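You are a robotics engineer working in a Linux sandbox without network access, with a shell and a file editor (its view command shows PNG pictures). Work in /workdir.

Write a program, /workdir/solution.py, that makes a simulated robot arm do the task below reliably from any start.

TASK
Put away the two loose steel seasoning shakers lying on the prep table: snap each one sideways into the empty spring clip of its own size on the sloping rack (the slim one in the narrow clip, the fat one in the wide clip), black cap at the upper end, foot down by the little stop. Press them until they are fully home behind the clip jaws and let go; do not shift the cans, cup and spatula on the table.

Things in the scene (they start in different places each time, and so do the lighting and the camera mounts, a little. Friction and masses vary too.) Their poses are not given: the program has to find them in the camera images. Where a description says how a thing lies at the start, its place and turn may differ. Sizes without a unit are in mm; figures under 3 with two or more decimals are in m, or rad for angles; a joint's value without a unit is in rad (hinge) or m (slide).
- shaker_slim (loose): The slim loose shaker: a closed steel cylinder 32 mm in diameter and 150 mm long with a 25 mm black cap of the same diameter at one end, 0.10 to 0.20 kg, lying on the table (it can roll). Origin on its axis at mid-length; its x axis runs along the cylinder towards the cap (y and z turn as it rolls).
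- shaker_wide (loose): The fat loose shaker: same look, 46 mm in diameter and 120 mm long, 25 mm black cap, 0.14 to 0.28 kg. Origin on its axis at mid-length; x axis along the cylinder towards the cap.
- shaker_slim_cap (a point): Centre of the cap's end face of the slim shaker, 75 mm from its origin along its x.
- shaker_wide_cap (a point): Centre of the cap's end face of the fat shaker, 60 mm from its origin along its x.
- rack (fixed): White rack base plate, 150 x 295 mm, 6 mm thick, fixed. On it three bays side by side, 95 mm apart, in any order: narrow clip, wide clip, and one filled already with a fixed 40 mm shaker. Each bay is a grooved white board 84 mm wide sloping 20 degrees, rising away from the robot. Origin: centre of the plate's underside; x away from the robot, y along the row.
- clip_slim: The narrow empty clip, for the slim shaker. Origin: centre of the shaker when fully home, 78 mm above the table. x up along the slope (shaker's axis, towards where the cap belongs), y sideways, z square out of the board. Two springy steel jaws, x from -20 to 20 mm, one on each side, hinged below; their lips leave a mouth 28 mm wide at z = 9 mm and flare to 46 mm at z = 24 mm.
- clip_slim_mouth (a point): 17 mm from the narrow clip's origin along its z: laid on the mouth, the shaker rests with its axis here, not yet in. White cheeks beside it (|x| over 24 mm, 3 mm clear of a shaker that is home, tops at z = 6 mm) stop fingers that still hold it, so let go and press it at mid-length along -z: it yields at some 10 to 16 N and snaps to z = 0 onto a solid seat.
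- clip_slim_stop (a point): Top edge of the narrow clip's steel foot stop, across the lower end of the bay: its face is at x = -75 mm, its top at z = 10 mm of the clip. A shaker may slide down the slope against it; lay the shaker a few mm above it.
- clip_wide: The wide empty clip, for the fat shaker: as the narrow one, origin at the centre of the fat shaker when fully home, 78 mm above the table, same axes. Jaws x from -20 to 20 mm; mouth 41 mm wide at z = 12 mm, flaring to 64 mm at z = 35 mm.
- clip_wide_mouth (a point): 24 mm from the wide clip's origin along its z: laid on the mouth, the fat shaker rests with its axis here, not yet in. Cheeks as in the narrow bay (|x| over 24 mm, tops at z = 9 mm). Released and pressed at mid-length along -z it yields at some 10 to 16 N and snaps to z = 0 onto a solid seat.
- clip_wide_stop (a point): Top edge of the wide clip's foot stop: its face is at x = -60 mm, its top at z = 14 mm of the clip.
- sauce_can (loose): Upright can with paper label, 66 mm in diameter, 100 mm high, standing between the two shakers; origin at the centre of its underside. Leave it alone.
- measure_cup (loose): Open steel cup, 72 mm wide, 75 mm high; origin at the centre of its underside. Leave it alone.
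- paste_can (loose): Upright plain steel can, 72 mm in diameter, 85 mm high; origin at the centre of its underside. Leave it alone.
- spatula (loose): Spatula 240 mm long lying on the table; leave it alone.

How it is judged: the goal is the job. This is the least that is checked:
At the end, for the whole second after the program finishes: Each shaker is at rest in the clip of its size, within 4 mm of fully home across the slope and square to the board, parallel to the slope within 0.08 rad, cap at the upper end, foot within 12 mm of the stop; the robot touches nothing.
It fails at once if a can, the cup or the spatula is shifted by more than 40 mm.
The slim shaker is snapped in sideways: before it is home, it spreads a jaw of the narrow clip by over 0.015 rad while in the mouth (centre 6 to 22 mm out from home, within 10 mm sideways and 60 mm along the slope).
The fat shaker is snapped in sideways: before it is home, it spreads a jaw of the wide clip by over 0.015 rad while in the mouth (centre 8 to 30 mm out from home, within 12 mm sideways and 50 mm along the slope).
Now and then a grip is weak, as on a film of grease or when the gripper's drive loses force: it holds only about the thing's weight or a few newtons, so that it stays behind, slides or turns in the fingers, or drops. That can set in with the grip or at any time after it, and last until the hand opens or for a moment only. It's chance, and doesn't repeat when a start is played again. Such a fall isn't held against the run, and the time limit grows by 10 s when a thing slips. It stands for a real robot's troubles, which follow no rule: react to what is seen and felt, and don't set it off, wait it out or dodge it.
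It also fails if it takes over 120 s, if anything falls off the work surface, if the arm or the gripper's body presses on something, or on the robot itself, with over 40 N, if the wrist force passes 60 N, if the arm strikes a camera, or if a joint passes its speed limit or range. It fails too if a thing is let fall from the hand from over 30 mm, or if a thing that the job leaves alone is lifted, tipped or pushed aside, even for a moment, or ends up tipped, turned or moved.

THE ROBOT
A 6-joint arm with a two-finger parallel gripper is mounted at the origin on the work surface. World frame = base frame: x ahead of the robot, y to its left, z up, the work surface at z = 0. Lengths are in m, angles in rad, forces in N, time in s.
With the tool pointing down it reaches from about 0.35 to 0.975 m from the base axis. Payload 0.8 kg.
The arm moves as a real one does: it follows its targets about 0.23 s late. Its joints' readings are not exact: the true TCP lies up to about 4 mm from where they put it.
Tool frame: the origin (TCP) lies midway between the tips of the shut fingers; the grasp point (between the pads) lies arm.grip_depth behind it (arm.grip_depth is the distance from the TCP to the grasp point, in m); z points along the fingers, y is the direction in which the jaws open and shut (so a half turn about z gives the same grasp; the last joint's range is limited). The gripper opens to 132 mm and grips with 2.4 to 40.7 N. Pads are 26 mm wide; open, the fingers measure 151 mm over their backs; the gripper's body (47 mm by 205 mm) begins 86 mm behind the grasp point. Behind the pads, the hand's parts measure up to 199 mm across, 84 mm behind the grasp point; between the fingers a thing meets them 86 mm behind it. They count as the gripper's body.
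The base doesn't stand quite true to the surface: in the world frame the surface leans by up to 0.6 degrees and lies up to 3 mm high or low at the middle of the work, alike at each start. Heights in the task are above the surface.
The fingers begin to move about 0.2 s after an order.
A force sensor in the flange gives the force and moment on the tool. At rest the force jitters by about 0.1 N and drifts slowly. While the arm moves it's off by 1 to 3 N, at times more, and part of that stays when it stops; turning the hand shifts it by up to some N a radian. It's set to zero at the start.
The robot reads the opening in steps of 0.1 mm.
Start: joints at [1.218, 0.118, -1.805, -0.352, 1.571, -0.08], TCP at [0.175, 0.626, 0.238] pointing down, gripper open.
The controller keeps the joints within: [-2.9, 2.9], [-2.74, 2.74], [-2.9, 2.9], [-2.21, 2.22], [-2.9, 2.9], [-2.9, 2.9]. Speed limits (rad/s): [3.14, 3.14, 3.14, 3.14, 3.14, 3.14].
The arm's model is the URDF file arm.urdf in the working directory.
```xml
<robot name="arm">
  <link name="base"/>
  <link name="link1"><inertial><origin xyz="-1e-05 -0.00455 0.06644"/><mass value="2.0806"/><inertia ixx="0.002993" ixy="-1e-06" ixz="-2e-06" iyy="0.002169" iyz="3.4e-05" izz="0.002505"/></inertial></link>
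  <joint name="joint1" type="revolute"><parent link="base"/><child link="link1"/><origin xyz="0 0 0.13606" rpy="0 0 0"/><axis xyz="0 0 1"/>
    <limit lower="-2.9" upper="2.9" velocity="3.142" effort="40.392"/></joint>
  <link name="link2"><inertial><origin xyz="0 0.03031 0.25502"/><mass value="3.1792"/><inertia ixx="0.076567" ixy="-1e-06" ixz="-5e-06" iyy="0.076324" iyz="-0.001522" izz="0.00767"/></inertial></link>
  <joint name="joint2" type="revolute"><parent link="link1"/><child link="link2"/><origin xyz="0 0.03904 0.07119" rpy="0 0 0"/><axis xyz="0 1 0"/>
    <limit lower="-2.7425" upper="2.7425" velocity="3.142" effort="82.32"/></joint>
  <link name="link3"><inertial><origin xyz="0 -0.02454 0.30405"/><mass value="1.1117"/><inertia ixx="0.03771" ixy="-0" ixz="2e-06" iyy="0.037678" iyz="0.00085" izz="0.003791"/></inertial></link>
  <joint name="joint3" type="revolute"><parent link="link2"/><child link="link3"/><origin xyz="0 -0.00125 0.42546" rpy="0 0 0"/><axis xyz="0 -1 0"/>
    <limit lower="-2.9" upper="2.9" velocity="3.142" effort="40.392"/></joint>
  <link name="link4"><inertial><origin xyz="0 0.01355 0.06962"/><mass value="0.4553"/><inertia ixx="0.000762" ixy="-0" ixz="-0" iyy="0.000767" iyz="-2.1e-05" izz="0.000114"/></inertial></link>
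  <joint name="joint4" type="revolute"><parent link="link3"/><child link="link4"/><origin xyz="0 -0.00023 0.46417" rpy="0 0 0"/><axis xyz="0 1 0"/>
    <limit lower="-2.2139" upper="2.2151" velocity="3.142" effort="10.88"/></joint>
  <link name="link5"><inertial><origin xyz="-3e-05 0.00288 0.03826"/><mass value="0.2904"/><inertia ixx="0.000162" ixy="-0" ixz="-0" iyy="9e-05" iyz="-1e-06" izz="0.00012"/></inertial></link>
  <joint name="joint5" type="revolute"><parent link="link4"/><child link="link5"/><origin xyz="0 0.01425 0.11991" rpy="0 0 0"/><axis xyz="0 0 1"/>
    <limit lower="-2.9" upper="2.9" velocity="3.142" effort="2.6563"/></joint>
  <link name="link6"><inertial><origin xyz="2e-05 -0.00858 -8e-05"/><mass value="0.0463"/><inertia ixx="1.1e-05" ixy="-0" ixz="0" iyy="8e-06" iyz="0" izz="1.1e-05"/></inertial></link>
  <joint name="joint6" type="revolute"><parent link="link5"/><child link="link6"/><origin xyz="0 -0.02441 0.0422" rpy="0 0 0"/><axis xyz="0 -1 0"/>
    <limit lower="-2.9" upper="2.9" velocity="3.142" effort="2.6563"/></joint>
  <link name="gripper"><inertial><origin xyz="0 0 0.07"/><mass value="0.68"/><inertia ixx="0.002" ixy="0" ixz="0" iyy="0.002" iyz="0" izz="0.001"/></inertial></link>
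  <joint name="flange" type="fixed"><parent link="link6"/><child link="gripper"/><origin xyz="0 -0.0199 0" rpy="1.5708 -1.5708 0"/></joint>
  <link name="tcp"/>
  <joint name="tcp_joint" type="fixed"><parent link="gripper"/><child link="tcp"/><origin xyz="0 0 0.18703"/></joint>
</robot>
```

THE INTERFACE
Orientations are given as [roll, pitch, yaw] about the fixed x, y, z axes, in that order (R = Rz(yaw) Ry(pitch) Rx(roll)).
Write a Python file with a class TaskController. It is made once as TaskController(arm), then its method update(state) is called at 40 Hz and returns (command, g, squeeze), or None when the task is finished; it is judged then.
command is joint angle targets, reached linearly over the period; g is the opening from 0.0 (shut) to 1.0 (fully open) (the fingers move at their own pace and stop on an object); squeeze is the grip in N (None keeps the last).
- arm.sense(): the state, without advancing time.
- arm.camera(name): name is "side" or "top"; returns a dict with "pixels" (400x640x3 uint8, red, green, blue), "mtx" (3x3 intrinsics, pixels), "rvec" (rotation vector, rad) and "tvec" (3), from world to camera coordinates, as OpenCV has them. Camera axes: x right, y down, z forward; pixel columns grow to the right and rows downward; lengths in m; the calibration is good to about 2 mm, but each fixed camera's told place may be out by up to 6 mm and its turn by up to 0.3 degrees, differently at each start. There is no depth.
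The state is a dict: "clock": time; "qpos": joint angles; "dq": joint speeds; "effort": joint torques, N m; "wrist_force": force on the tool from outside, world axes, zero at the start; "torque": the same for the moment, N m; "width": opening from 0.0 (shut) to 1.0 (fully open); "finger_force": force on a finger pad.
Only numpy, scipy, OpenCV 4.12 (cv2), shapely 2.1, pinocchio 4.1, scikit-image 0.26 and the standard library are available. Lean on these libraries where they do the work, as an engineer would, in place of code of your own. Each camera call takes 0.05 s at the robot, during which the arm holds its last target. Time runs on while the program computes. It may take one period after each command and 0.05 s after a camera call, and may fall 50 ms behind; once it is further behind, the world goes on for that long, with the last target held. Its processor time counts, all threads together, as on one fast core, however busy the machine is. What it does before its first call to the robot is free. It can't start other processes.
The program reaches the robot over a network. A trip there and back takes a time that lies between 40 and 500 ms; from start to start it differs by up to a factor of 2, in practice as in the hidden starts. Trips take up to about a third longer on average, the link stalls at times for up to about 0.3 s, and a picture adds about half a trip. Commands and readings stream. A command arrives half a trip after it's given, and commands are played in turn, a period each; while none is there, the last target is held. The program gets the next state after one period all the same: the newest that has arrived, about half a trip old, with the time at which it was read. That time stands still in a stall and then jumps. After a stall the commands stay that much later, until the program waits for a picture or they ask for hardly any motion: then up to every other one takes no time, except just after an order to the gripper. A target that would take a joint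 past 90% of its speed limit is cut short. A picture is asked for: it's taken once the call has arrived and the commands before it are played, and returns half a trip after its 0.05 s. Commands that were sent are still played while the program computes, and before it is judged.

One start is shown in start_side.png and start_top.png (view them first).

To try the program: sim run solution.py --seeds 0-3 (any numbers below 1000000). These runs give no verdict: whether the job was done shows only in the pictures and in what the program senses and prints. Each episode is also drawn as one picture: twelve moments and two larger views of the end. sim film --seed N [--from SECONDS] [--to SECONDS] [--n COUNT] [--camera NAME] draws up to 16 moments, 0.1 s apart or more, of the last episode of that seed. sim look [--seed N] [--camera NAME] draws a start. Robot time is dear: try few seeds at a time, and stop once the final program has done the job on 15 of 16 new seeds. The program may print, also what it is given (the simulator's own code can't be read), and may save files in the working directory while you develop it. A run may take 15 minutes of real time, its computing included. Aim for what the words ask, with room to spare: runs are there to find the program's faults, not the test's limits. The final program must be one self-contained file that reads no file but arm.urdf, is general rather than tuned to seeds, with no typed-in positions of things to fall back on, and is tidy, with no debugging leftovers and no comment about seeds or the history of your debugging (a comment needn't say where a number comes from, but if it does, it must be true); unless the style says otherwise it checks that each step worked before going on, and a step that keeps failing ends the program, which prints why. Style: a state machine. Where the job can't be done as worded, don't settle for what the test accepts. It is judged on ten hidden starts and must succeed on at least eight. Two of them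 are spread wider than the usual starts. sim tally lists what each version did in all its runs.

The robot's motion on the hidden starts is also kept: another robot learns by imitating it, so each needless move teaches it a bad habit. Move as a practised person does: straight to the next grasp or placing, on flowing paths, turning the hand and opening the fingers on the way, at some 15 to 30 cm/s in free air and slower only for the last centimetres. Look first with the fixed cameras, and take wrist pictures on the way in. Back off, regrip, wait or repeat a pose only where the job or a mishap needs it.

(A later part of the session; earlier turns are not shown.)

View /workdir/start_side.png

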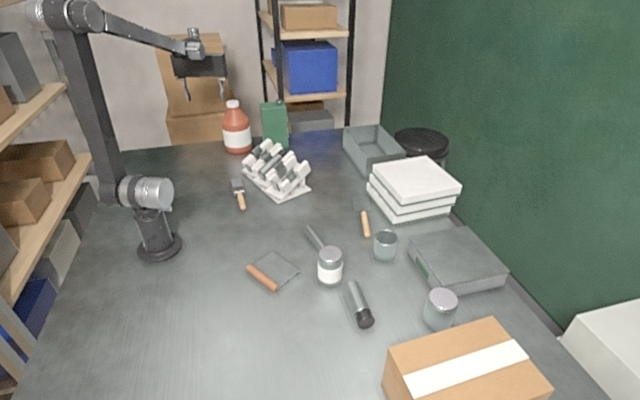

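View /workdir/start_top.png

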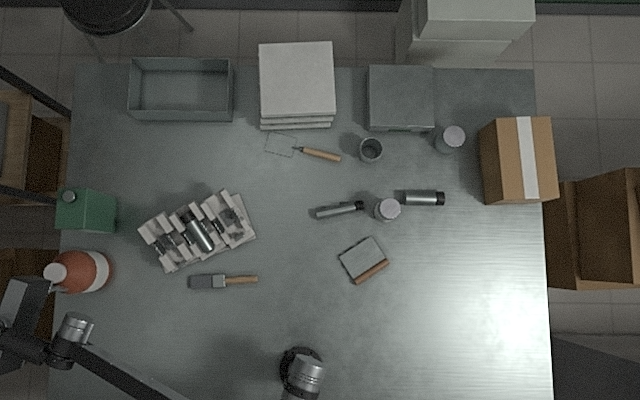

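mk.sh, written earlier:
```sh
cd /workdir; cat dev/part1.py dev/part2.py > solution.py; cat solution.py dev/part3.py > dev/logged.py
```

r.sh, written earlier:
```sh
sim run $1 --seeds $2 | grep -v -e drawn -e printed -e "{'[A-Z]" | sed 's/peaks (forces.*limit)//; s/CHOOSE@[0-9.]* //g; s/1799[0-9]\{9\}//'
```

```bash
cd /workdir && wc -l dev/part1.py dev/part2.py solution.py && cat dev/part2.py
```

```bash
cd /workdir && cat dev/part1.py; cat dev/part3.py dev/r.sh dev/mk.sh dev/inj.py
```

```text
   482 dev/part1.py
   612 dev/part2.py
  1094 solution.py
  2188 total


# ------------------------------------------------------------------ motion

class Kinematics:
    def __init__(self):
        self.model = pin.buildModelFromUrdf("arm.urdf")
        self.data = self.model.createData()
        self.tcp = self.model.getFrameId("tcp")

    def forward(self, q):
        pin.framesForwardKinematics(self.model, self.data, np.asarray(q, float))
        return self.data.oMf[self.tcp].homogeneous

    def solve(self, T, near=None):
        """Joint angles, elbow up, for a tool pose; the last joint is not yet held to its range."""
        if near is None:
            near = np.array([np.arctan2(T[1, 3], T[0, 3]), 0.3, -1.9, -0.6, np.pi / 2, 0])
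            turn = self.forward(near)[:3, :3].T @ T[:3, :3]
            near[5] = np.arctan2(turn[1, 0], turn[0, 0])
        q = near.copy()
        for _ in range(50):
            error = pin.log6(pin.SE3(np.linalg.inv(self.forward(q)) @ T)).vector
            if np.abs(error).max() < 1e-6:
                break
            J = pin.computeFrameJacobian(self.model, self.data, q, self.tcp)
            step = np.linalg.solve(J.T @ J + 1e-5 * np.eye(6), J.T @ error)
            q += step / max(1, np.abs(step).max() / 0.4)
        return q

    def inverse(self, T, near=None):
        q = self.solve(T, near)
        q[5] = np.clip(q[5], -WRIST_LIMIT, WRIST_LIMIT)
        return q

    def track(self, start, waypoints):
        """One target a period along a curve that rounds off the (joint angles, speed) waypoints."""
        controls = np.array([np.r_[start, waypoints[0][1]]] + [np.r_[q, speed] for q, speed in waypoints])
        degree = min(2, len(waypoints))
        spans = len(controls) - degree
        knots = np.r_[[0] * degree, np.arange(spans + 1), [spans] * degree]
        curve = BSpline(knots, controls, degree)(np.linspace(0, spans, 40 * spans + 1))
        q, speed = curve[:, :6], curve[:, 6]
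        xyz = np.array([self.forward(angles)[:3, 3] for angles in q])
        steps = np.maximum(np.linalg.norm(np.diff(xyz, axis=0), axis=1),
                           0.16 * np.abs(np.diff(q, axis=0)).max(1)) + 1e-7
        speed[[0, -1]] = 0
        for i, step in enumerate(steps):
            speed[i + 1] = min(speed[i + 1], np.sqrt(speed[i] ** 2 + 2 * ACCELERATION * step))
        for i, step in reversed(list(enumerate(steps))):
            speed[i] = min(speed[i], np.sqrt(speed[i + 1] ** 2 + 2 * ACCELERATION * step))
        times = np.r_[0, np.cumsum(2 * steps / (speed[1:] + speed[:-1]))]
        ticks = np.arange(PERIOD, times[-1] + PERIOD, PERIOD)
        return deque(np.array([np.interp(ticks, times, joint) for joint in q.T]).T)


def hand_frame(offset, depth, turn):
    """The tool in a shaker's frame, pointing at its axis."""
    return pose((offset, 0, -depth), roll=np.pi, yaw=turn)


@dataclass
class Grasp:
    size: Size
    source: np.ndarray   # where the shaker lies
    offset: float        # of the fingers from mid-length, towards the cap
    turn: float          # 0 or pi: which way round the hand is
    skew: float          # further turn of the hand against the shaker
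    margin: float        # between each open finger and the shaker
    q: np.ndarray
    clearance: float


def clearances(points, obstacles):
    """Least distance from the points to each (outline, height)."""
    outlines, heights = zip(*obstacles)
    aside = distance(as_points(points[:, :2])[:, None], np.array(outlines))
    return np.hypot(aside, np.maximum(points[:, 2:] - heights, 0)).min(0)


def plan_grasp(kinematics, size, source, clip, obstacles, q_now):
    """The grasp with room to spare that needs the least wrist turn and can be laid in the clip."""
    obstacles = [o for o in obstacles if o[0].distance(Point(source[:2, 3])) < 0.25] or obstacles[:1]
    body = grid((-0.0235, 0, 0.0235), np.linspace(-0.1025, 0.1025, 11), -0.0955).reshape(-1, 3)
    options = []
    for offset, turn, roll in itertools.product(GRIP_OFFSETS, (0, np.pi), (0, -0.08, 0.08)):
        hand = hand_frame(offset, size.depth, turn)
        out_of_range = abs(kinematics.solve(clip @ pose((0, 0, size.mouth)) @ hand)[5]) - WRIST_LIMIT
        exact = kinematics.solve(source @ pose(roll=roll) @ hand)
        for wrist in (exact[5], exact[5] - 2 * np.pi * np.sign(exact[5])):
            # Beyond the wrist's range the hand comes in askew; the fingers turn the shaker part of the way.
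            q = np.r_[exact[:5], np.clip(wrist, -WRIST_LIMIT, WRIST_LIMIT)]
            skew = abs(wrist - q[5])
            if skew > 0.5:
                continue
            tool = kinematics.forward(q)
            turned = apply(tool @ np.linalg.inv(hand),
                           grid((-size.half, 0, size.half), (-size.radius, size.radius), 0).reshape(-1, 3))
            for margin in (0.018, 0.011):
                back = size.radius + margin + PAD / 2 * skew + 0.0095
                fingers = [(x, y, z) for x in (-PAD / 2, 0, PAD / 2) for y in (-back, back) for z in (0, -0.06)]
                points = apply(tool, np.vstack([body, fingers]))
                room = clearances(np.vstack([points, turned]) if skew else points, obstacles)
                cost = (max(out_of_range, 0) + np.sum(np.maximum(0.012 - room, 0) ** 2) / 0.005
                        + 0.03 * skew + 0.001 * abs(q[5] - q_now[5])
                        + 0.002 * (offset < 0) + 0.002 * (roll != 0) + 0.003 * (margin < 0.015))
                grasp = Grasp(size, source, offset, turn, wrist - q[5], margin + PAD / 2 * skew, q, room.min())
                options.append((cost, grasp))
    return min(options, key=lambda option: option[0])[1]


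class Wrist:
    """Force and moment of what the hand holds or meets, averaged over a quarter second.

    The sensor's zero shifts as the hand turns. The shift is learnt, as a linear
    function of the hand's rotation matrix, while the hand travels empty.
    """
    NOISE, SHIFT = 0.008, 0.1   # N m: scatter of the moment, and the shift to expect

    def __init__(self, kinematics):
        self.kinematics = kinematics
        self.samples = deque(maxlen=10)
        self.clock = self.first_turn = None
        self.normal, self.sums = (self.NOISE / self.SHIFT) ** 2 * np.eye(10), np.zeros((10, 6))
        self.features, self.felt, self.jaws = np.zeros(10), np.zeros(3), np.zeros(3)
        self.force, self.latest_force, self.moment = np.zeros(3), np.zeros(3), np.zeros(3)

    def add(self, state, empty):
        if state["clock"] == self.clock:
            return
        self.clock = state["clock"]
        q, dq = np.asarray(state["qpos"]), np.asarray(state["dq"])
        tool, soon = self.kinematics.forward(q), self.kinematics.forward(q + 1e-4 * dq)
        velocity = (apply(soon, (0, 0, -0.1)) - apply(tool, (0, 0, -0.1))) / 1e-4
        self.samples.append((self.clock, tool[:3, :3], velocity, np.r_[state["wrist_force"], state["torque"]], empty))
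        clocks, turns, velocities, wrenches, empties = zip(*self.samples)
        if self.first_turn is None:
            self.first_turn = turns[0]
        turn = np.mean(turns, axis=0)
        acceleration = (velocities[-1] - velocities[0]) / max(clocks[-1] - clocks[0], PERIOD)
        self.felt = ((0, 0, -9.81) - acceleration) @ turn     # gravity as felt in the tool frame
        self.jaws = turn[:, 1]
        self.features = np.r_[(turn - self.first_turn).ravel(), 0.2]
        wrench = np.mean(wrenches, axis=0) - np.r_[0, 0, 0, turn @ np.cross((0, 0, HAND_MOMENT), self.felt)]
        if all(empties):
            self.normal += np.outer(self.features, self.features) / len(clocks)
            self.sums += np.outer(self.features, wrench) / len(clocks)
        shift = self.features @ np.linalg.solve(self.normal, self.sums)
        self.force, self.moment = np.split(wrench - shift, 2)
        self.latest_force = wrenches[-1][:3] - shift[:3]

    def doubt(self, features):
        """How far the moment's zero may have shifted, unexplained, since it had these features."""
        change = self.features - features
        return self.NOISE * np.sqrt(change @ np.linalg.solve(self.normal, change))


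class SlipWatch:
    """A shaker held level and off-centre twists the wrist; once it swings down, it no longer does."""

    def __init__(self, wrist, grasp):
        self.wrist, self.grasp = wrist, grasp
        self.clock, self.zero, self.features = wrist.clock, wrist.moment, wrist.features
        self.masses, self.recent, self.alarms = [], deque(maxlen=32), 0

    def slipped(self, lifted):
        wrist, size = self.wrist, self.grasp.size
        if lifted > 0.025 and self.clock != wrist.clock:
            self.clock = wrist.clock
            moment = (wrist.moment - self.zero) @ wrist.jaws
            hanging = (TOOL_LENGTH - size.depth) * wrist.felt[0]                  # moments per kg
            level = self.grasp.offset * np.cos(self.grasp.turn) * wrist.felt[2]
            if len(self.masses) < 16:
                self.masses.append(moment / (hanging + level))
            mass = np.clip(np.median(self.masses), size.mass, 2 * size.mass)
            missing = (mass * (hanging + level) - moment) * np.sign(level)
            self.recent.append((missing, wrist.features))
            limit = max(0.55 * mass * abs(level), 0.024)
            lost = max(missing - then - 2.5 * wrist.doubt(features)
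                       for then, features in ((0.0, self.features), self.recent[0]))
            self.alarms = self.alarms + 1 if lost > limit else 0
        return self.alarms >= 6


# ----------------------------------------------------------- state machine

class State(Enum):
    SURVEY = auto()      # find the rack, the shakers and what is in the way
    CHOOSE = auto()
    REACH = auto()
    GRIP = auto()
    CARRY = auto()
    LAY = auto()
    RELEASE = auto()
    PRESS = auto()
    WITHDRAW = auto()
    LOOK = auto()        # see where the shakers are now
    STAND_BACK = auto()  # clear the cameras' view after a mishap
    PUT_DOWN = auto()    # return a shaker that has slipped to the table
    HOVER = auto()       # go to a shaker that was seen lying on its clip
    NUDGE = auto()       # push a shaker along the slope until its foot is by the stop
    DONE = auto()
    FAILED = auto()


class TaskController:
    """Each state is a generator: it yields once a period and returns the next state."""

    def __init__(self, arm):
        self.arm = arm
        self.kinematics = Kinematics()
        self.wrist = Wrist(self.kinematics)
        self.reading = None
        self.q = self.start_q = None
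        self.opening = OPENING
        self.track = deque()
        self.corrections, self.clips, self.rack_outline, self.obstacles = [], {}, None, []
        self.lying = {}        # size: pose on the table
        self.gaps = {}         # size: foot-to-stop gap, as seen in the clip
        self.seated = set()    # sizes that were felt to be home
        self.grasp = self.size = None
        self.watch = None
        self.gap_zero = 0.0    # the gap that shows for the fixed shaker, taken to rest against its stop
        self.view_blocked = False
        self.mishaps = Counter()
        self.state, self.step = State.SURVEY, self.survey()

    def update(self, state):
        self.reading = state
        self.wrist.add(state, empty=self.state is State.REACH and state["finger_force"] < 0.5 and self.width > 0.04)
        while self.state not in (State.DONE, State.FAILED):
            try:
                next(self.step)
                return self.q, self.opening / OPENING, SQUEEZE
            except StopIteration as finished:
                self.enter(finished.value)
        return None

    def enter(self, state):
        self.state = state
        if state not in (State.DONE, State.FAILED):
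            self.step = getattr(self, state.name.lower())()

    def retry(self, problem, state):
        """Report a step that did not work and go on in `state`, unless it keeps happening."""
        self.mishaps[problem] += 1
        if self.mishaps[problem] >= TRIES:
            print(f"Giving up: {problem}, {TRIES} times.")
            return State.FAILED
        print(f"{self.reading['clock']:.1f} s: {problem}")
        return state

    # ---- what is felt

    @property
    def tool(self):
        return self.kinematics.forward(self.reading["qpos"])

    @property
    def target(self):
        return self.kinematics.forward(self.q)

    @property
    def width(self):
        return self.reading["width"] * OPENING

    @property
    def lag(self):
        return np.linalg.norm(self.target[:3, 3] - self.tool[:3, 3])

    def height(self, T):
        """Of a pose's origin, along the z of the clip in use."""
        clip = self.clips[self.size]
        return (T[:3, 3] - clip[:3, 3]) @ clip[:3, 2]

    def push(self, direction):
        """A function that gives how much the force along a direction has grown since now."""
        zero = self.wrist.force
        return lambda: (self.wrist.latest_force - zero) @ direction

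    def bump(self):
        """A function that tells whether the hand has run into something since now."""
        zero = self.wrist.force
        return lambda: np.linalg.norm(self.wrist.latest_force - zero) > BUMP

    def holding(self):
        return -0.004 < self.width - 2 * self.size.radius < 0.004 + PAD * abs(self.grasp.skew)

    # ---- moves

    def backed(self, q, by):
        """Joint angles with the hand drawn back along the fingers."""
        return self.kinematics.inverse(self.kinematics.forward(q) @ pose((0, 0, -by)), q)

    def over_clip(self, x, z, near):
        """Joint angles with the fingertips at (x, 0, z) of the clip in use, pointing along -z."""
        clip = self.clips[self.size]
        turn = 0 if self.kinematics.forward(near)[:3, 0] @ clip[:3, 0] > 0 else np.pi
        return self.kinematics.inverse(clip @ hand_frame(x, -z, turn), near)

    def way_up(self, height=TRAVEL_HEIGHT):
        """Waypoints that first take the hand straight out of whatever it is in."""
        rise = height - self.target[2, 3]
        return [(self.backed(self.q, 0.3 * rise), EASY), (self.backed(self.q, rise), FAST)] if rise > 0.02 else []

    def plan(self, waypoints):
        self.track = self.kinematics.track(self.q, waypoints)

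    def follow(self, until=lambda: False, within=None, lead=np.inf):
        """Play the track, no more than `lead` ahead of the arm, then let the arm come `within` reach.

        Returns True as soon as `until` holds.
        """
        waited = 0.0
        while (self.track or (within and self.lag > within)) and waited < 2.5:
            if until():
                return True
            if self.track and self.lag < lead:
                self.q, waited = self.track.popleft(), 0.0
            else:
                waited += PERIOD
            yield
        return False

    def wait(self, condition, timeout):
        for _ in range(round(timeout / PERIOD)):
            if condition():
                return True
            yield
        return False

    def brake(self):
        """Leave the track and come to a smooth stop."""
        step = self.track[0] - self.q if self.track else 0 * self.q
        self.track = deque(self.q + np.outer(np.cumsum(np.linspace(1, 0, 8)), step))
        yield from self.follow()

    def relax(self):
        """Leave the track and stop pressing on what the hand has met."""
        self.plan([(self.backed(np.array(self.reading["qpos"]), 0.001), EASY)])
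        yield from self.follow()

    def open_fingers(self):
        self.opening = 2 * (self.size.radius + self.grasp.margin)
        yield from self.wait(lambda: self.width > self.opening - 0.003, 2.0)

    def go_over(self, x, z):
        """Bring the shut fingers down to (x, 0, z) of the clip in use; True if they meet something."""
        options = [self.kinematics.solve(self.clips[self.size] @ hand_frame(x, -z, turn)) for turn in (0, np.pi)]
        q = min(options, key=lambda angles: abs(angles[5]))
        self.opening = 0.0
        self.plan(self.way_up() + [(self.backed(q, 0.1), FAST), (self.backed(q, 0.04), 0.5 * EASY), (q, 0.4 * SLOW)])
        yield from self.follow(lambda: np.abs(self.q - q).max() < 0.15 and self.height(self.target) < z + 0.06)
        return (yield from self.follow(self.bump(), within=0.004, lead=0.03))

    def pictures(self):
        return [self.arm.camera(name) for name in ("top", "side")]

    # ---- states

    def survey(self):
        shots = self.pictures()
        self.q = self.start_q = np.array(self.arm.sense()["qpos"])
        views = [View(shot) for shot in shots]
        rack = find_rack(*views)
        if rack is None:
            yield
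            return self.retry("the rack was not found", State.SURVEY)
        self.corrections, rack_pose = correct_cameras(views, [find_flange(view) for view in views], *rack)
        views = [View(*pair) for pair in zip(shots, self.corrections)]
        parts = rack_model(rack[0])(rack_pose)
        self.clips = {size: T for size, (_, T) in zip(rack[0], parts[1:])}
        self.rack_outline = footprint(parts)[0]
        self.gap_zero = np.clip(find_in_clip(views[0], FILLED, self.clips[FILLED]) or 0.0, -0.004, 0.002)
        self.lying = find_shakers(views, (SLIM, WIDE), self.rack_outline)
        if len(self.lying) < 2:
            yield
            return self.retry("the two shakers were not found", State.SURVEY)
        taken = [self.rack_outline] + [footprint([(SHAKERS[size], T)])[0] for size, T in self.lying.items()]
        self.obstacles = find_cans(views, taken) + find_coloured(views[0]) + [
            footprint([([solid], T)]) for solids, T in parts for solid in solids
            if solid.name in ("plate", "cheek", "body", "cap")]
        return State.CHOOSE

    def choose(self):
        yield
        for size, gap in self.gaps.items():
            if size in self.seated and -0.005 < gap < MAX_GAP:
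                continue
            self.size = size
            if gap <= -0.005:
                return self.retry(f"the {size.name} shaker's foot lies on the stop", State.NUDGE)
            if size in self.seated:
                return self.retry(f"the {size.name} shaker's foot is too far from the stop", State.NUDGE)
            return State.HOVER
        if self.lying:
            here = self.target[:3, 3]
            self.size = min(self.lying, key=lambda size: np.linalg.norm(self.lying[size][:3, 3] - here))
            return State.REACH
        if len(self.gaps) < 2:
            return State.WITHDRAW
        print("Both shakers are home; feet from the stops:",
              ", ".join(f"{size.name} {gap * 1000:.0f} mm" for size, gap in self.gaps.items()))
        return State.DONE

    def reach(self):
        source = self.lying.pop(self.size)
        others = [footprint([(SHAKERS[size], T)]) for size, T in self.lying.items()]
        grasp = self.grasp = plan_grasp(self.kinematics, self.size, source, self.clips[self.size],
                                        self.obstacles + others, self.q)
        care = 1.0 if min(grasp.clearance, grasp.margin - 0.005) > 0.01 else 0.6
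        rise = max(TRAVEL_HEIGHT - source[2, 3], 0.1)
        self.plan(self.way_up() + [(self.backed(grasp.q, rise), FAST),
                                   (self.backed(grasp.q, 0.05), care * EASY), (grasp.q, care * SLOW)])
        yield from self.follow(lambda: self.target[2, 3] > TRAVEL_HEIGHT - 0.05)
        self.opening = 2 * (self.size.radius + grasp.margin)
        yield from self.follow(lambda: np.linalg.norm(self.target[:3, 3] - source[:3, 3]) < 0.25)
        bumped = self.bump()
        if (yield from self.follow(bumped, within=0.006)):
            yield from self.relax()
            return self.retry(f"the hand met something on its way to the {self.size.name} shaker", State.STAND_BACK)
        return State.GRIP

    def grip(self):
        self.watch = SlipWatch(self.wrist, self.grasp)
        self.opening = 0.0
        if (yield from self.wait(lambda: self.holding() and self.reading["finger_force"] > SQUEEZE / 2, 1.8)):
            return State.CARRY
        there = self.holding()
        yield from self.open_fingers()
        if there:
            return self.retry(f"the grip on the {self.size.name} shaker is weak", State.GRIP)
        return self.retry(f"the fingers missed the {self.size.name} shaker", State.STAND_BACK)

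    def carry(self):
        size, grasp = self.size, self.grasp
        mouth = self.clips[size] @ pose((LAY_GAP, 0, size.mouth + 0.001))
        skew = np.sign(grasp.skew) * min(abs(grasp.skew), max(self.width - 2 * size.radius, 0) / PAD)
        laid = self.kinematics.inverse(mouth @ hand_frame(grasp.offset, size.depth, grasp.turn + skew))
        self.plan(self.way_up(CARRY_HEIGHT) + [(self.backed(laid, 0.16), 0.8 * FAST),
                                               (self.backed(laid, 0.035), 0.7 * EASY), (laid, 0.6 * SLOW)])
        bumped, floor, end = self.bump(), self.target[2, 3], self.kinematics.forward(laid)[:3, 3]

        def trouble():
            return (not self.holding() or self.reading["finger_force"] < SQUEEZE / 4
                    or self.watch.slipped(self.tool[2, 3] - floor) or bumped())

        def arriving():
            return np.linalg.norm(self.target[:3, 3] - end) < 0.02

        yield from self.follow(lambda: trouble() or arriving())
        if not trouble():
            return State.LAY
        yield from self.brake()
        return self.retry(f"the {size.name} shaker slipped", State.PUT_DOWN)

    def lay(self):
        size, bumped = self.size, self.bump()

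        def short():
            return self.height(self.tool) + size.depth - size.mouth

        yield from self.follow(lambda: bumped() or short() < 0.03, within=0.002)
        pushed = self.push(self.clips[size][:3, 2])

        def met():
            return bumped() or pushed() > 7

        yield from self.follow(lambda: met() or (not self.track and short() < 0.004), within=0.002)
        caught = short() > 0.014
        if caught or met():
            yield from self.relax()
        if not self.holding():
            return self.retry(f"the {size.name} shaker slipped out over its clip", State.STAND_BACK)
        if caught:
            return self.retry(f"the {size.name} shaker caught on the rack", State.PUT_DOWN)
        return State.RELEASE

    def release(self):
        size = self.size
        self.opening = self.width + 0.016
        if not (yield from self.wait(lambda: self.width > self.opening - 0.012, 2.0)):
            return self.retry("the fingers did not open", State.RELEASE)
        top, x = size.mouth + size.radius, self.grasp.offset + LAY_GAP
        middle = 0.4 * LAY_GAP
        self.plan([(self.over_clip(x, top, self.q), EASY), (self.over_clip(x, top + 0.018, self.q), EASY),
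                   (self.over_clip(middle, top + 0.018, self.q), 0.6 * EASY),
                   (self.over_clip(middle, top + 0.005, self.q), SLOW)])
        yield from self.follow(lambda: self.height(self.target) > top)
        self.opening = 0.0
        yield from self.follow()
        return State.PRESS

    def press(self):
        size = self.size
        clip = self.clips[size]
        x = apply(np.linalg.inv(clip), self.target[:3, 3])[0]
        self.gaps.pop(size, None)
        if not (yield from self.wait(lambda: self.width < 1.2 * size.radius, 2.0)):
            return self.retry("the fingers did not shut", State.STAND_BACK)
        pushed = self.push(clip[:3, 2])

        def on_seat():
            return pushed() > 6 and -0.005 < self.height(self.tool) - size.radius < 0.003

        def stopped():
            return on_seat() or pushed() > 25

        self.plan([(self.over_clip(x, size.radius, self.q), 0.03),
                   (self.over_clip(x, size.radius - 0.007, self.q), 0.006)])
        if not (yield from self.follow(stopped, lead=0.014)):
            yield from self.wait(stopped, 1.0)
        if not on_seat() and pushed() > 6:    # the foot has caught on the stop: draw it up the slope
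            self.plan([(self.over_clip(x + 0.012, size.radius - 0.004, self.q), 0.02)])
            yield from self.follow(lambda: on_seat() or pushed() > 35)
            yield from self.wait(lambda: on_seat() or pushed() > 35, 1.5)
        if not on_seat():
            yield from self.relax()
            return self.retry(f"the {size.name} shaker was not felt to go home", State.STAND_BACK)
        self.seated.add(size)
        return State.CHOOSE

    def withdraw(self):
        """Lift the hand off the rack and down the slope, so that the caps show from above."""
        self.plan([(self.backed(self.q, 0.03), EASY), (self.backed(self.q, 0.09), FAST),
                   (self.over_clip(-0.05, 0.14, self.q), FAST)])
        yield from self.follow(within=0.04)
        return State.LOOK

    def look(self):
        for _ in range(8):    # a shaker that has fallen may still be rolling
            views = [View(*pair) for pair in zip(self.pictures(), self.corrections)]
            gaps = {size: find_in_clip(views[0], size, self.clips[size])
                    for size in (SLIM, WIDE) if size not in self.lying}
            self.gaps = {size: gap - self.gap_zero for size, gap in gaps.items() if gap is not None}
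            loose = [size for size in (SLIM, WIDE) if size not in self.gaps and size not in self.seated]
            before, self.lying = self.lying, find_shakers(views, loose, self.rack_outline) if loose else {}
            yield
            if all(size in before and np.linalg.norm(T[:3, 3] - before[size][:3, 3]) < 0.004
                   for size, T in self.lying.items()):
                break
        missing = [size for size in (SLIM, WIDE) if size not in self.gaps and size not in self.lying]
        self.view_blocked = bool(missing)
        if missing:
            return self.retry(f"the {missing[0].name} shaker is not to be seen", State.STAND_BACK)
        return State.CHOOSE

    def stand_back(self):
        """Swing the arm towards where it started: part of the way, or all of it if that was not enough."""
        aside = self.start_q.copy()
        aside[5] = self.q[5]
        if not self.view_blocked:
            aside[0] = min(self.q[0] + 0.7, aside[0])
        self.plan(self.way_up() + [(aside, FAST)])
        yield from self.follow(within=0.04)
        return State.LOOK

    def put_down(self):
        """Take the shaker back, and trail its low end on the table so that it ends up lying."""
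        size, grasp = self.size, self.grasp
        length = size.half + abs(grasp.offset)
        tool = self.kinematics.forward(grasp.q)
        trail = -np.sign(grasp.offset) * np.cos(grasp.turn)    # the tool's x, towards the long end
        arc = np.array([(1, 1.1), (0.3, 0.75), (0, 0.3)]) * length
        for _ in range(3):    # the shaker may still be level: keep its long end off the neighbours
            ends = [(trail * (x + length), 0, size.radius - size.depth - z) for x, z in arc[:2]]
            if clearances(apply(tool, ends), self.obstacles).min() < size.radius:
                arc[:, 0] *= 0.6

        def above(x, z):
            return self.kinematics.inverse(tool @ pose((trail * x, 0, -z)), grasp.q)

        away = self.target[:3, 3] - tool[:3, 3]
        if np.hypot(*away[:2]) < 0.1:
            way, arc = [], arc[arc[:, 1] < away[2]]
        else:
            way = self.way_up(CARRY_HEIGHT) + [(above(arc[0, 0], CARRY_HEIGHT), FAST)]
        self.plan(way + [(above(x, z), 0.5 * EASY) for x, z in arc] + [(above(0, 0.001), SLOW)])

        def lost():
            return self.width < size.radius

        yield from self.follow(lambda: lost() or np.linalg.norm(self.target[:3, 3] - tool[:3, 3]) < length)
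        bumped = self.bump()
        if (yield from self.follow(lambda: lost() or bumped(), within=0.004)):
            yield from self.brake() if lost() else self.relax()
        if lost():
            return State.STAND_BACK
        in_place = np.linalg.norm(away) < 0.06 and np.linalg.norm(self.tool[:3, 3] - tool[:3, 3]) < 0.005
        yield from self.open_fingers()
        return State.GRIP if in_place else State.STAND_BACK

    def hover(self):
        size = self.size
        if (yield from self.go_over(min(self.gaps[size], 0.012), size.mouth + size.radius + 0.008)):
            yield from self.relax()
            return self.retry(f"the {size.name} shaker lies askew on its clip", State.STAND_BACK)
        return State.PRESS

    def nudge(self):
        size, gap = self.size, self.gaps.pop(self.size)
        end = np.sign(gap)                        # push on the cap, or on the foot above the stop
        touch, z = end * (size.half + PAD / 2), 0.0 if end > 0 else 0.62 * size.radius + 0.005
        if not (yield from self.go_over(touch + gap + end * 0.009, z)):
            pushed = self.push(end * self.clips[size][:3, 0])
            self.plan([(self.over_clip(touch + (0.001 if end > 0 else 0.006), z, self.q), 0.02)])
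            yield from self.follow(lambda: pushed() > 25, within=0.002, lead=0.012)
        yield from self.relax()
        if end < 0:
            self.seated.discard(size)
            self.gaps[size] = 0.0
        return State.CHOOSE
```

```text
"""Snap two loose shakers into the spring clips of a sloping rack.

Two fixed cameras find the rack, the shakers and the things to keep clear of.
A state machine then takes each shaker off-centre (so that the fingers miss the
clip's jaws), lays it on its clip, lets go and presses it home by feel.
"""
import itertools
from collections import Counter, deque
from dataclasses import dataclass
from enum import Enum, auto

import cv2
import numpy as np
import pinocchio as pin
from scipy.interpolate import BSpline
from scipy.optimize import least_squares
from shapely import MultiPoint, Point, Polygon, distance, points as as_points
from skimage.feature import peak_local_max

cv2.setNumThreads(1)


@dataclass(frozen=True)
class Size:
    """A shaker and its clip; heights are along the clip's z."""
    name: str
    radius: float
    half: float      # half the length
    mouth: float     # height of the axis when laid on the mouth
    mass: float = 0.0    # the least it may weigh, kg
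    depth: float = 0.0   # how far the fingertips reach past its axis


SLIM = Size("slim", 0.016, 0.075, 0.017, mass=0.10, depth=0.007)
WIDE = Size("wide", 0.023, 0.060, 0.024, mass=0.14, depth=0.010)
FILLED = Size("filled", 0.020, 0.065, 0.021)
CAP = 0.025
SLOPE = np.radians(20)
BAY_PITCH = 0.095
BAY_HEIGHT = 0.078
BAY_TWIST = 0.19         # turn of the bays against the plate: the fit's first guess
CANS = ((0.033, 0.100), (0.036, 0.085), (0.036, 0.075))   # radius, height
FLANGE = (0.063, 0.008)  # radius and thickness of the robot's foot plate
REACH = (0.25, 1.0)      # where things are looked for, from the base axis

PERIOD = 0.025
OPENING = 0.132
SQUEEZE = 40.0
PAD = 0.026
TOOL_LENGTH = 0.187      # flange to fingertips
HAND_MOMENT = 0.059      # the hand's mass times its distance from the force sensor, kg m
WRIST_LIMIT = 2.86       # of the last joint
FAST, EASY, SLOW = 0.3, 0.15, 0.04   # m/s
ACCELERATION = 0.7
TRAVEL_HEIGHT = 0.19     # of the empty fingertips
CARRY_HEIGHT = 0.25      # a shaker that has swung down still clears the cans and the rack
GRIP_OFFSETS = (0.038, -0.051)   # from mid-length, towards the cap or else the foot
LAY_GAP = 0.011          # foot to stop, as laid; the shaker slides down from there
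MAX_GAP = 0.009          # foot to stop, as accepted
BUMP = 15.0              # N: the hand has run into something
TRIES = 4


# ---------------------------------------------------------------- geometry

def pose(xyz=(0, 0, 0), roll=0.0, pitch=0.0, yaw=0.0):
    T = np.eye(4)
    T[:3, :3] = pin.rpy.rpyToMatrix(float(roll), float(pitch), float(yaw))
    T[:3, 3] = xyz
    return T


def apply(T, points):
    return np.asarray(points) @ T[:3, :3].T + T[:3, 3]


def grid(xs, ys, z):
    x, y = np.meshgrid(xs, ys, indexing="ij")
    return np.dstack([x, y, np.full(x.shape, z)])


def ring(radius, z, count=48):
    a = np.linspace(0, 2 * np.pi, count, endpoint=False)
    return np.c_[radius * np.cos(a), radius * np.sin(a), np.full(count, z)]


class Solid:
    """A box, or the cylinder along x that fits in it."""

    def __init__(self, name, x, y, z, frame=np.eye(4), cylinder=False):
        self.name, self.frame, self.cylinder = name, frame, cylinder
        self.lo, self.hi = np.sort([x, y, z], axis=1).T
        self.corners = apply(frame, list(itertools.product(x, y, z)))

    def hit(self, origin, rays):
        """Distance along each ray, and which face (or strip of the barrel) it meets."""
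        a, b = (self.lo - origin) / rays, (self.hi - origin) / rays
        near, far = np.minimum(a, b), np.maximum(a, b)
        if not self.cylinder:
            t = near.max(-1)
            return np.where(t < far.min(-1), t, np.inf), near.argmax(-1)
        (_, oy, oz), dy, dz, radius = origin, rays[..., 1], rays[..., 2], self.hi[1]
        norm = np.hypot(dy, dz)
        across = (oy * dz - oz * dy) / norm / radius
        middle = -(oy * dy + oz * dz) / norm ** 2
        chord = radius * np.sqrt(np.maximum(1 - across ** 2, 0)) / norm
        t = np.maximum(middle - chord, near[..., 0])
        strip = 1 + np.clip((across + 1) * 3.5, 0, 6).astype(int)
        return (np.where(t < np.minimum(middle + chord, far[..., 0]), t, np.inf),
                np.where((t > near[..., 0]) | (self.name == "cap"), strip, 0))


def shaker_solids(size):
    r = (-size.radius, size.radius)
    return [Solid("body", (-size.half, size.half - CAP), r, r, cylinder=True),
            Solid("cap", (size.half - CAP, size.half), r, r, cylinder=True)]


def bay_solids(size):
    r, half, floor = size.radius, size.half, -0.032
    solids = [Solid("board", (-0.088, 0.08), (-0.042, 0.042), (floor - 0.008, floor)),
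              Solid("post", (0.04, 0.05), (-0.035, 0.035), (-0.072, -0.02), pose(pitch=SLOPE)),
              Solid("seat", (-0.022, 0.022), (-0.7 * r, 0.7 * r), (floor, -r)),
              Solid("stop", (-half - 0.005, -half), (-0.75 * r, 0.75 * r), (floor, 0.62 * r))]
    jaw = ((r, floor), (r, 0), (0.88 * r, 0.54 * r), (1.41 * r, 1.51 * r))
    for side in (-1, 1):
        for x in ((0.024, 0.08), (-half, -0.024)):
            solids.append(Solid("cheek", x, (side * (r + 0.003), side * 0.042), (floor, 0.38 * r)))
        for name, (y0, z0), (y1, z1) in zip(("jaw", "jaw", "flare"), jaw, jaw[1:]):
            frame = pose((0, side * (y0 + 0.001), z0), roll=np.arctan2(z1 - z0, side * (y1 - y0)))
            solids.append(Solid(f"{name}{side}", (-0.02, 0.02), (0, np.hypot(y1 - y0, z1 - z0)),
                                (-0.001, 0.001), frame))
    return solids + (shaker_solids(size) if size is FILLED else [])


PLATE = [Solid("plate", (-0.075, 0.075), (-0.1475, 0.1475), (0, 0.006))]
BAYS = {size: bay_solids(size) for size in (SLIM, WIDE, FILLED)}
SHAKERS = {size: shaker_solids(size) for size in (SLIM, WIDE)}


# A model maps a few pose parameters to a list of (solids, frame).

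def rack_model(order):
    def model(p):
        plate = pose((p[0], p[1], 0), yaw=p[2])
        return [(PLATE, plate)] + [
            (BAYS[size], plate @ pose((0, (i - 1) * BAY_PITCH, BAY_HEIGHT), pitch=-SLOPE, yaw=p[3]))
            for i, size in enumerate(order)]
    return model


def lying_model(size):
    r = size.radius
    shadows = [Solid(f"shadow{y}", (-size.half, size.half), (y * r, (y + 1) * r), (-r - 1e-4, -r))
               for y in (-2, -1, 0, 1)]
    return lambda p: [(SHAKERS[size] + shadows, pose((p[0], p[1], r), yaw=p[2]))]


def corners(parts):
    return np.vstack([apply(T, np.vstack([s.corners for s in solids])) for solids, T in parts])


def footprint(parts):
    """Outline on the table, and height."""
    points = corners(parts)
    return MultiPoint(points[:, :2]).convex_hull, points[:, 2].max()


# ------------------------------------------------------------------ vision

class View:
    """One picture, in log brightness, with the pose of its camera."""
    OVERSAMPLE = 3

    def __init__(self, shot, correction=np.eye(4)):
        self.rgb, self.K = shot["pixels"], np.asarray(shot["mtx"])
        told = pose(np.ravel(shot["tvec"]))
        told[:3, :3] = cv2.Rodrigues(np.asarray(shot["rvec"], float))[0]
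        self.T = correction @ told
        self.grey = np.log(cv2.GaussianBlur(self.rgb.astype("f4").mean(2), (0, 0), 0.6) + 20)
        red, green, blue = cv2.split(cv2.blur(self.rgb.astype("f4"), (3, 3)))
        most, least = np.maximum(np.maximum(red, green), blue), np.minimum(np.minimum(red, green), blue)
        self.tint = (most - least) / (most + 10)

    def project(self, points, correction=np.eye(4)):
        q = apply(correction @ self.T, points) @ self.K.T
        return q[..., :2] / q[..., 2:]

    def pick(self, uv, image=None):
        image = self.grey if image is None else image
        values = cv2.remap(image, uv.reshape(-1, uv.shape[-2], 2).astype("f4"), None,
                           cv2.INTER_LINEAR, borderMode=cv2.BORDER_REPLICATE)
        return values.reshape(uv.shape[:-1] + image.shape[2:])

    def sample(self, points, image=None):
        return self.pick(self.project(points), image)

    def render(self, parts, us, vs, blur):
        """How much of each pixel each visible face covers; the background comes first."""
        n = self.OVERSAMPLE
        u, v = np.meshgrid(*(a[0] + (np.arange(len(a) * n) + 0.5) / n - 0.5 for a in (us, vs)))
        rays = np.dstack([u, v, np.ones_like(u)]) @ np.linalg.inv(self.K).T
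        depth, label, names = np.full(u.shape, np.inf), np.zeros(u.shape, int), {}
        for solids, T in parts:
            for solid in solids:
                uv = (self.project(apply(T, solid.corners)) - (us[0], vs[0]) + 0.5) * n
                (u0, v0), (u1, v1) = np.maximum([uv.min(0), uv.max(0) + 1], 0).astype(int)
                box = np.s_[v0:v1, u0:u1]
                M = np.linalg.inv(self.T @ T @ solid.frame)
                t, face = solid.hit(M[:3, 3], rays[box] @ M[:3, :3].T)
                nearer = t < depth[box]
                depth[box][nearer] = t[nearer]
                label[box][nearer] = 1 + 8 * names.setdefault(solid.name, len(names)) + face[nearer]
        shown = np.union1d([0], np.flatnonzero(np.bincount(label.ravel())))
        layers = (cv2.resize((label == i).astype("f4"), (len(us), len(vs)), interpolation=cv2.INTER_AREA)
                  for i in shown)
        return np.dstack([cv2.GaussianBlur(layer, (0, 0), blur) for layer in layers])

    def fit(self, model, p, blurs, margin=3):
        """Align a model, each face free in brightness. Returns the pose and the unexplained share."""
        p = np.array(p, float)
        for blur in blurs:
            parts = model(p)
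            marks = self.project(corners(parts))
            us, vs = (np.arange(int(lo) - margin - 4, int(hi) + margin + 6)
                      for lo, hi in zip(marks.min(0), marks.max(0)))
            cover = self.render(parts, us, vs, blur)
            near = cv2.dilate((cover[..., 0] < 0.5).astype("u1"), np.ones((2 * margin + 1,) * 2)) > 0
            if not near.any():
                return p, 1.0
            u, v = np.meshgrid(us, vs)
            basis = np.dstack([cover, cover[..., 0] * (u - u.mean()) / 50, cover[..., 0] * (v - v.mean()) / 50])
            B = basis[near]
            solve = np.linalg.solve(B.T @ B + 0.01 * np.eye(B.shape[1]), B.T)
            pixels = np.c_[u[near], v[near], np.ones(len(B))]
            spread = pixels @ np.linalg.pinv(np.c_[marks, np.ones(len(marks))])
            flow = np.array([spread @ (self.project(corners(model(p + d))) - marks) / 1e-4
                             for d in 1e-4 * np.eye(len(p))])
            image = cv2.GaussianBlur(self.grey, (0, 0), np.sqrt(max(blur ** 2 - 0.64, 0.01)))
            step = np.zeros(len(p))
            for _ in range(5):
                seen = self.pick(pixels[:, :2] + np.tensordot(step, flow, 1), image)
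                seen = seen - seen.mean()
                drawn = basis @ (solve @ seen)
                error = seen - drawn[near]
                dv, du = np.gradient(drawn)
                J = (flow[..., 0] * du[near] + flow[..., 1] * dv[near]).T
                J -= B @ (solve @ J)
                weight = 1 / np.hypot(1, error / (2 * error.std() + 1e-6))
                step -= np.linalg.lstsq(J * weight[:, None], error * weight, rcond=None)[0]
            if np.abs(np.tensordot(step, flow, 1)).max() > 25:
                return p, 1.0
            p += step
        return p, error.var() / (seen.var() + 1e-9)


def table_grid(step, z):
    return grid(np.arange(0.1, REACH[1], step), np.arange(-0.8, 0.8, step), z)


def find_flange(view):
    """Pixel at which the base's origin really shows, from the dark rim of its foot plate."""
    radius, thickness = FLANGE
    rim = MultiPoint(view.project(np.vstack([ring(radius, 0), ring(radius, thickness)]))).convex_hull
    edge = np.array([rim.exterior.interpolate(s, normalized=True).coords[0] for s in np.arange(0, 1, 0.01)])
    along = np.roll(edge, 1, 0) - np.roll(edge, -1, 0)
    out = along[:, ::-1] * (1, -1) / np.linalg.norm(along, axis=1, keepdims=True)
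    out *= np.sign(np.sum(out * (edge - edge.mean(0))))
    origin = view.project(np.zeros(3))
    up = view.project(np.array([0, 0, 0.1])) - origin
    free = out @ up < 0.6 * np.linalg.norm(up)     # the column hides the rest
    edge, out = edge[free], out[free]
    shifts = grid(*[np.arange(-7, 7.1, 0.2)] * 2, 0).reshape(-1, 1, 3)[..., :2]
    rise = view.pick(edge + shifts + 0.8 * out) - view.pick(edge + shifts - 0.8 * out)
    return origin + shifts[np.tanh(rise / 0.5).sum(1).argmax(), 0]


def find_rack(top, side):
    """The bays' order and the rack's pose in each view, or None."""
    step, reach = 0.004, 40
    points = table_grid(step, BAY_HEIGHT + 0.007)
    image = top.sample(points)
    image = cv2.GaussianBlur(image, (0, 0), 1) - cv2.GaussianBlur(image, (0, 0), 10)
    cells = grid(*[np.arange(-reach, reach + 1) * step] * 2, 0)
    guesses = []
    for yaw, filled in itertools.product(np.arange(-1.2, 1.3, 0.1), range(3)):
        template, mask = np.zeros((2,) + cells.shape[:2], "f4")
        for i in range(3):
            bay = pose(yaw=yaw) @ pose((0, (i - 1) * BAY_PITCH, 0), yaw=BAY_TWIST)
            x, y = apply(np.linalg.inv(bay), cells)[..., :2].transpose(2, 0, 1)
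            shade = np.where(abs(x) < 0.022, -1, np.where(abs(y) > 0.022, 1, 0.2))
            if i == filled:
                shade = np.where((abs(y) < 0.021) & (x < 0.06), np.where(x > 0.036, -2.5, -0.4), shade)
            template += shade * ((x > -0.064) & (x < 0.074) & (abs(y) < 0.042))
        match = cv2.matchTemplate(image, cv2.GaussianBlur(template, (0, 0), 1), cv2.TM_CCOEFF_NORMED)
        _, score, _, (col, row) = cv2.minMaxLoc(match)
        guesses.append((score, filled, (*points[row + reach, col + reach, :2], yaw, BAY_TWIST)))
    for _, filled, guess in sorted(guesses, reverse=True)[:6]:
        fits = []
        for order in ([SLIM, WIDE], [WIDE, SLIM]):
            order.insert(filled, FILLED)
            model = rack_model(order)
            from_top, top_error = top.fit(model, guess, (1.0,) if fits else (1.8, 1.0))
            from_side, side_error = side.fit(model, fits[0][3] if fits else from_top,
                                             (1.0,) if fits else (1.8, 1.0))
            fits.append((top_error + side_error, order, from_top, from_side))
            guess = from_top
        error, order, from_top, from_side = min(fits, key=lambda f: f[0])
        if error < 0.8:
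            model = rack_model(order)
            return order, [top.fit(model, from_top, (0.8,))[0], side.fit(model, from_side, (0.8,))[0]]
    return None


def correct_cameras(views, flanges, order, rack_poses):
    """Small turns and shifts of both cameras that make them agree on the base and the rack."""
    model = rack_model(order)

    def bays(p):
        return np.array([T[:3, 3] for _, T in model(p)[1:]])

    def correction(x):
        return pose(x[:3] * 0.003, *(x[3:] * 0.0026))

    seen = [view.project(bays(p)) for view, p in zip(views, rack_poses)]
    twist = np.mean([p[3] for p in rack_poses])

    def residuals(x):
        rack, terms = bays((*x[12:], twist)), [x[:12]]
        for view, flange, pixels, c in zip(views, flanges, seen, (x[:6], x[6:12])):
            terms.append((view.project(np.zeros(3), correction(c)) - flange) / 0.3)
            terms.append((view.project(rack, correction(c)) - pixels).ravel() / 0.4)
        return np.concatenate(terms)

    x = least_squares(residuals, np.r_[np.zeros(12), rack_poses[0][:3]], loss="soft_l1", f_scale=2).x
    heading = np.mean([p[2] + p[3] for p in rack_poses])
    return [correction(x[:6]), correction(x[6:12])], np.r_[x[12:], heading - x[14]]


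def cap_contrast(view, size, T):
    """How much darker the cap is than the body, for a shaker at pose T."""
    eye = np.linalg.inv(view.T @ T)[:3, 3] * (0, 1, 1)
    facing = np.arctan2(eye[2], eye[1]) + np.linspace(-0.8, 0.8, 7)
    x, a = np.meshgrid(size.half - np.r_[0.007, 0.012, 0.017, 0.035, 0.045, 0.055], facing)
    grey = view.sample(apply(T, np.dstack([x, size.radius * np.cos(a), size.radius * np.sin(a)])))
    return np.median(grey[:, 3:]) - np.median(grey[:, :3])


def cap_guesses(views, keep_out):
    """Small dark spots with a straight, plain body beside them: (place, heading), best first."""
    top, side = views
    points = table_grid(0.003, 0.022)
    darkness = []
    for view in views:
        image = cv2.GaussianBlur(cv2.erode(view.sample(points), np.ones((2, 2))), (0, 0), 2)
        around = np.array([np.roll(image, shift, (0, 1)) for shift in ring(11, 0, 12)[:, :2].round().astype(int)])
        darkness.append(np.partition(around, 2, axis=0)[2] - image)
    spots = darkness[0] + 0.5 * np.clip(darkness[1], 0, np.maximum(darkness[0], 0))
    radial = np.linalg.norm(points[..., :2], axis=2)
    spots[(radial < REACH[0]) | (radial > REACH[1])] = 0
    headings = np.arange(0, 2 * np.pi, np.pi / 36)
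    strip = grid(np.linspace(-0.1, -0.02, 16), np.linspace(-0.03, 0.03, 21), 0)
    strips = np.array([apply(pose(yaw=h), strip) for h in headings])
    guesses = []
    for row, col in peak_local_max(spots, min_distance=6, threshold_abs=0.12, num_peaks=40):
        cap = points[row, col]
        if keep_out.contains(Point(cap[:2])):
            continue
        grey = top.sample(cap + strips)
        slopes = np.diff(grey, axis=2).reshape(len(headings), 2, 8, -1).mean(2)
        streaks = np.sqrt(np.maximum((slopes[:, 0] * slopes[:, 1]).sum(1), 0))
        plain = top.sample(cap + strips[:, :, 10], top.tint).mean(1) < 0.25
        best = np.argmax(streaks * plain)
        tint = top.sample(cap + ring(0.035, 0), top.tint).mean()
        score = min(spots[row, col], 0.6) * min(streaks[best], 0.2) * plain[best] * (tint < 0.25)
        if score > 0.008:
            guesses.append((score, cap, headings[best]))
    return sorted(guesses, key=lambda g: -g[0])


def align_cap(view, size, cap, heading):
    """Shaker pose that puts a cap of this size on the darkest patch near the guess."""
    step, frame = 0.0015, pose((*cap[:2], size.radius), yaw=heading)
    patch = cv2.erode(view.sample(apply(frame, grid(*[np.arange(-32, 33) * step] * 2, 0))), np.ones((3, 3)))
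    x, y = grid(*[np.arange(-22, 23) * step] * 2, 0)[..., :2].transpose(2, 0, 1)
    inside = (abs(x) < CAP / 2 + step) & (abs(y) < size.radius + step)
    match = cv2.matchTemplate(patch, inside.astype("f4"), cv2.TM_CCOEFF)
    col, row = cv2.minMaxLoc(match)[2]
    centre = apply(frame, ((row - 10) * step + CAP / 2 - size.half, (col - 10) * step, 0))
    return (*centre[:2], heading)


def find_shakers(views, sizes, keep_out):
    """Poses of those of the wanted shakers that show lying on the table."""
    top, side = views
    found = []
    for _, cap, heading in cap_guesses(views, keep_out)[:10]:
        fits = {}
        for size in sizes:
            model = lying_model(size)
            p, error = top.fit(model, align_cap(top, size, cap, heading), (1.2, 0.8, 0.8))
            contrasts = [cap_contrast(view, size, model(p)[0][1]) for view in views]
            if error > 0.35 or contrasts[0] < 0.18:
                continue
            q, side_error = side.fit(model, p, (1.0, 0.8))    # a can may hide it from the side
            apart = np.hypot(*(q - p)[:2])
            cost = error + 0.4 * min(side_error, 0.25) + 3 * min(apart, 0.02) - 0.1 * np.clip(contrasts, 0, 0.5).sum()
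            agree = apart < 0.008 and abs(q[2] - p[2]) < 0.1
            fits[size] = (cost, p + agree * (q - p) * (0.4, 0.2, 0.3))
        if not fits:
            continue
        cost, p = min(fits.values(), key=lambda fit: fit[0])
        twins = [other for other in found if np.hypot(*(other[1] - p)[:2]) < 0.032]
        if all(cost < other[0] for other in twins):
            found = [other for other in found if not any(other is twin for twin in twins)] + [(cost, p, fits)]
        if sum(other[0] < 0.12 for other in found) >= len(sizes):
            break
    best_cost, best = np.inf, {}
    for choice in itertools.permutations([fits for _, _, fits in found] + [{}] * len(sizes), len(sizes)):
        cost = sum(fits[size][0] if size in fits else 0.38 for size, fits in zip(sizes, choice))
        if cost < best_cost:
            best_cost = cost
            best = {size: lying_model(size)(fits[size][1])[0][1] for size, fits in zip(sizes, choice) if size in fits}
    return best


def find_in_clip(top, size, clip):
    """Gap between foot and stop of a shaker that lies in or on its clip, or None if no cap shows."""
    gaps = np.arange(-0.025, 0.026, 0.0005)

    def band(start, end):
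        """Brightness of the barrel's upper side between two places along it, at each gap."""
        x, y = grid(np.linspace(start, end, 6), np.linspace(-0.6, 0.6, 7) * size.radius, 0).T[:2]
        points = np.c_[x.ravel(), y.ravel(), np.sqrt(size.radius ** 2 - y.ravel() ** 2)]
        return top.sample(apply(clip, points + gaps[:, None, None] * (1, 0, 0))).mean(1)

    edge = size.half - CAP
    cap, body, middle = band(edge + 0.002, size.half - 0.003), band(edge - 0.01, edge - 0.002), band(-0.015, 0.015)
    step = band(edge - 0.005, edge) - band(edge, edge + 0.005)
    step[(body - cap < 0.2) | (middle - cap < 0.6 * (body - cap))] = 0    # an empty clip is dark in the middle
    return gaps[step.argmax()] if step.max() > 0.15 else None


def find_cans(views, taken):
    """Footprints of the cans and the cup, from their round rims, outside the outlines taken."""
    step, rims = 0.003, []
    for radius, height in CANS:
        points = table_grid(step, height)
        x, y = grid(*[np.arange(-15, 16) * step] * 2, 0)[..., :2].transpose(2, 0, 1)
        kernel = np.exp(-((np.hypot(x, y) - radius) / 0.002) ** 2 / 2 - 2j * np.arctan2(y, x))
        kernel /= np.abs(kernel).sum()
        scores = []
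        for view in views:
            dx, dy = np.gradient(view.sample(points))
            edges = (dx + 1j * dy) ** 2 / (dx ** 2 + dy ** 2 + 0.02 ** 2)
            scores.append(cv2.filter2D(edges.real, -1, kernel.real) - cv2.filter2D(edges.imag, -1, kernel.imag))
        score = np.sqrt(np.maximum(scores, 0).prod(0))    # a rim lines up in both views; a shadow does not
        rims += [(score[row, col], *points[row, col, :2], radius, height)
                 for row, col in peak_local_max(score, min_distance=8, num_peaks=12)]
    cans, least = [], 0.28
    for score, x, y, radius, height in sorted(rims, reverse=True):
        centre = Point(x, y)
        if score > least and distance(centre, taken + [outline for outline, _ in cans]).min() > 0.8 * radius:
            cans.append((centre.buffer(radius), height + 0.01 * (height < 0.1)))    # the lower two look alike
            if len(cans) == len(CANS):
                least = max(least, 0.8 * score)    # close runners-up are avoided too
    return cans


def find_coloured(top):
    """Footprints of coloured things: small ones are taken for tool handles, large ones for boxes."""
    points = table_grid(0.004, 0.005)
    rgb = cv2.blur(top.sample(points, top.rgb).astype("f4"), (2, 2)) + 5
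    hue = rgb / rgb.mean(2, keepdims=True)
    mask = np.linalg.norm(hue - np.median(hue, axis=(0, 1)), axis=2) > 0.14
    mask = cv2.morphologyEx(mask.astype("u1"), cv2.MORPH_OPEN, np.ones((3, 3)))
    things = []
    for contour in cv2.findContours(mask, cv2.RETR_EXTERNAL, cv2.CHAIN_APPROX_SIMPLE)[0]:
        if cv2.contourArea(contour) > 8:
            outline = Polygon(points[contour[:, 0, 1], contour[:, 0, 0], :2]).buffer(0.002)
            things.append((outline, 0.15 if outline.area > 0.006 else 0.025))
    return things


import pickle,time,os
_T=TaskController
class TaskController(_T):
    def __init__(s,arm):
        super().__init__(arm);s.log=[];s.pics=[];s.ev=[];s.id=time.time_ns();s.peak={}
    def pictures(s):
        d=super().pictures();s.pics.append((s.state.name,s.reading,d));return d
    def enter(s,state):
        s.ev.append('%s@%.1f'%(state.name,s.reading['clock']))
        if state is State.GRIP:
            g=s.grasp;s.ev.append('[%s off%.0f m%.0f clr%.0f q6 %.2f]'%(g.size.name,g.offset*1e3,g.margin*1e3,g.clearance*1e3,g.q[5]))
        if state is State.LAY: s.ev.append('[w %.1f sk %.2f]'%(s.width*1e3,s.grasp.skew))
        if state is State.CHOOSE and s.state is State.PRESS: s.ev.append('[seat %.1f]'%((s.height(s.tool)-s.size.radius)*1e3))
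        super().enter(state)
    def inject(s,r): return r
    def update(s,st):
        try: r=super().update(st)
        except Exception:
            import traceback;traceback.print_exc();print(traceback.format_exc());r=None
        if r is None:
            print(s.id,' '.join(s.ev));print({k:round(v) for k,v in s.peak.items() if v>6})
            pickle.dump((s.log,s.pics,dict(C=s.corrections,clips={k.name:v for k,v in s.clips.items()})),open('data/r%d.pkl'%s.id,'wb'));return None
        r=s.inject(r)
        s.peak[s.state.name]=max(s.peak.get(s.state.name,0),float(np.linalg.norm(st['wrist_force'])))
        g=s.grasp;s.log.append((s.state.name,s.q.copy(),r[1],st,s.size and s.size.name,g and (g.source,g.offset,g.turn),(s.wrist.felt,s.wrist.moment@s.wrist.jaws)));return r
sim run $1 --seeds $2 | grep -v -e drawn -e printed -e "{'[A-Z]" | sed 's/peaks (forces.*limit)//; s/CHOOSE@[0-9.]* //g; s/1799[0-9]\{9\}//'
cd /workdir; cat dev/part1.py dev/part2.py > solution.py; cat solution.py dev/part3.py > dev/logged.py
_L=TaskController
class TaskController(_L):
    """Test only: weakens the grip once, MODE=(delay after CARRY begins, duration, squeeze, hide the finger force)."""
    n=0;done=False;on=False
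    def inject(s,r):
        if s.state is State.CARRY or s.n: s.n+=1
        t=s.n*PERIOD
        if s.n and s.opening>0: s.done=True
        s.on=not s.done and MODE[0]<t<MODE[0]+MODE[1]
        s.hide=MODE[3] and not s.done and MODE[0]<t<MODE[0]+MODE[1]+1
        return (r[0],r[1],MODE[2]) if s.on else r
    def update(s,st):
        if getattr(s,'hide',0) and st['finger_force']>0: st=dict(st,finger_force=40.)
        return super().update(st)
```

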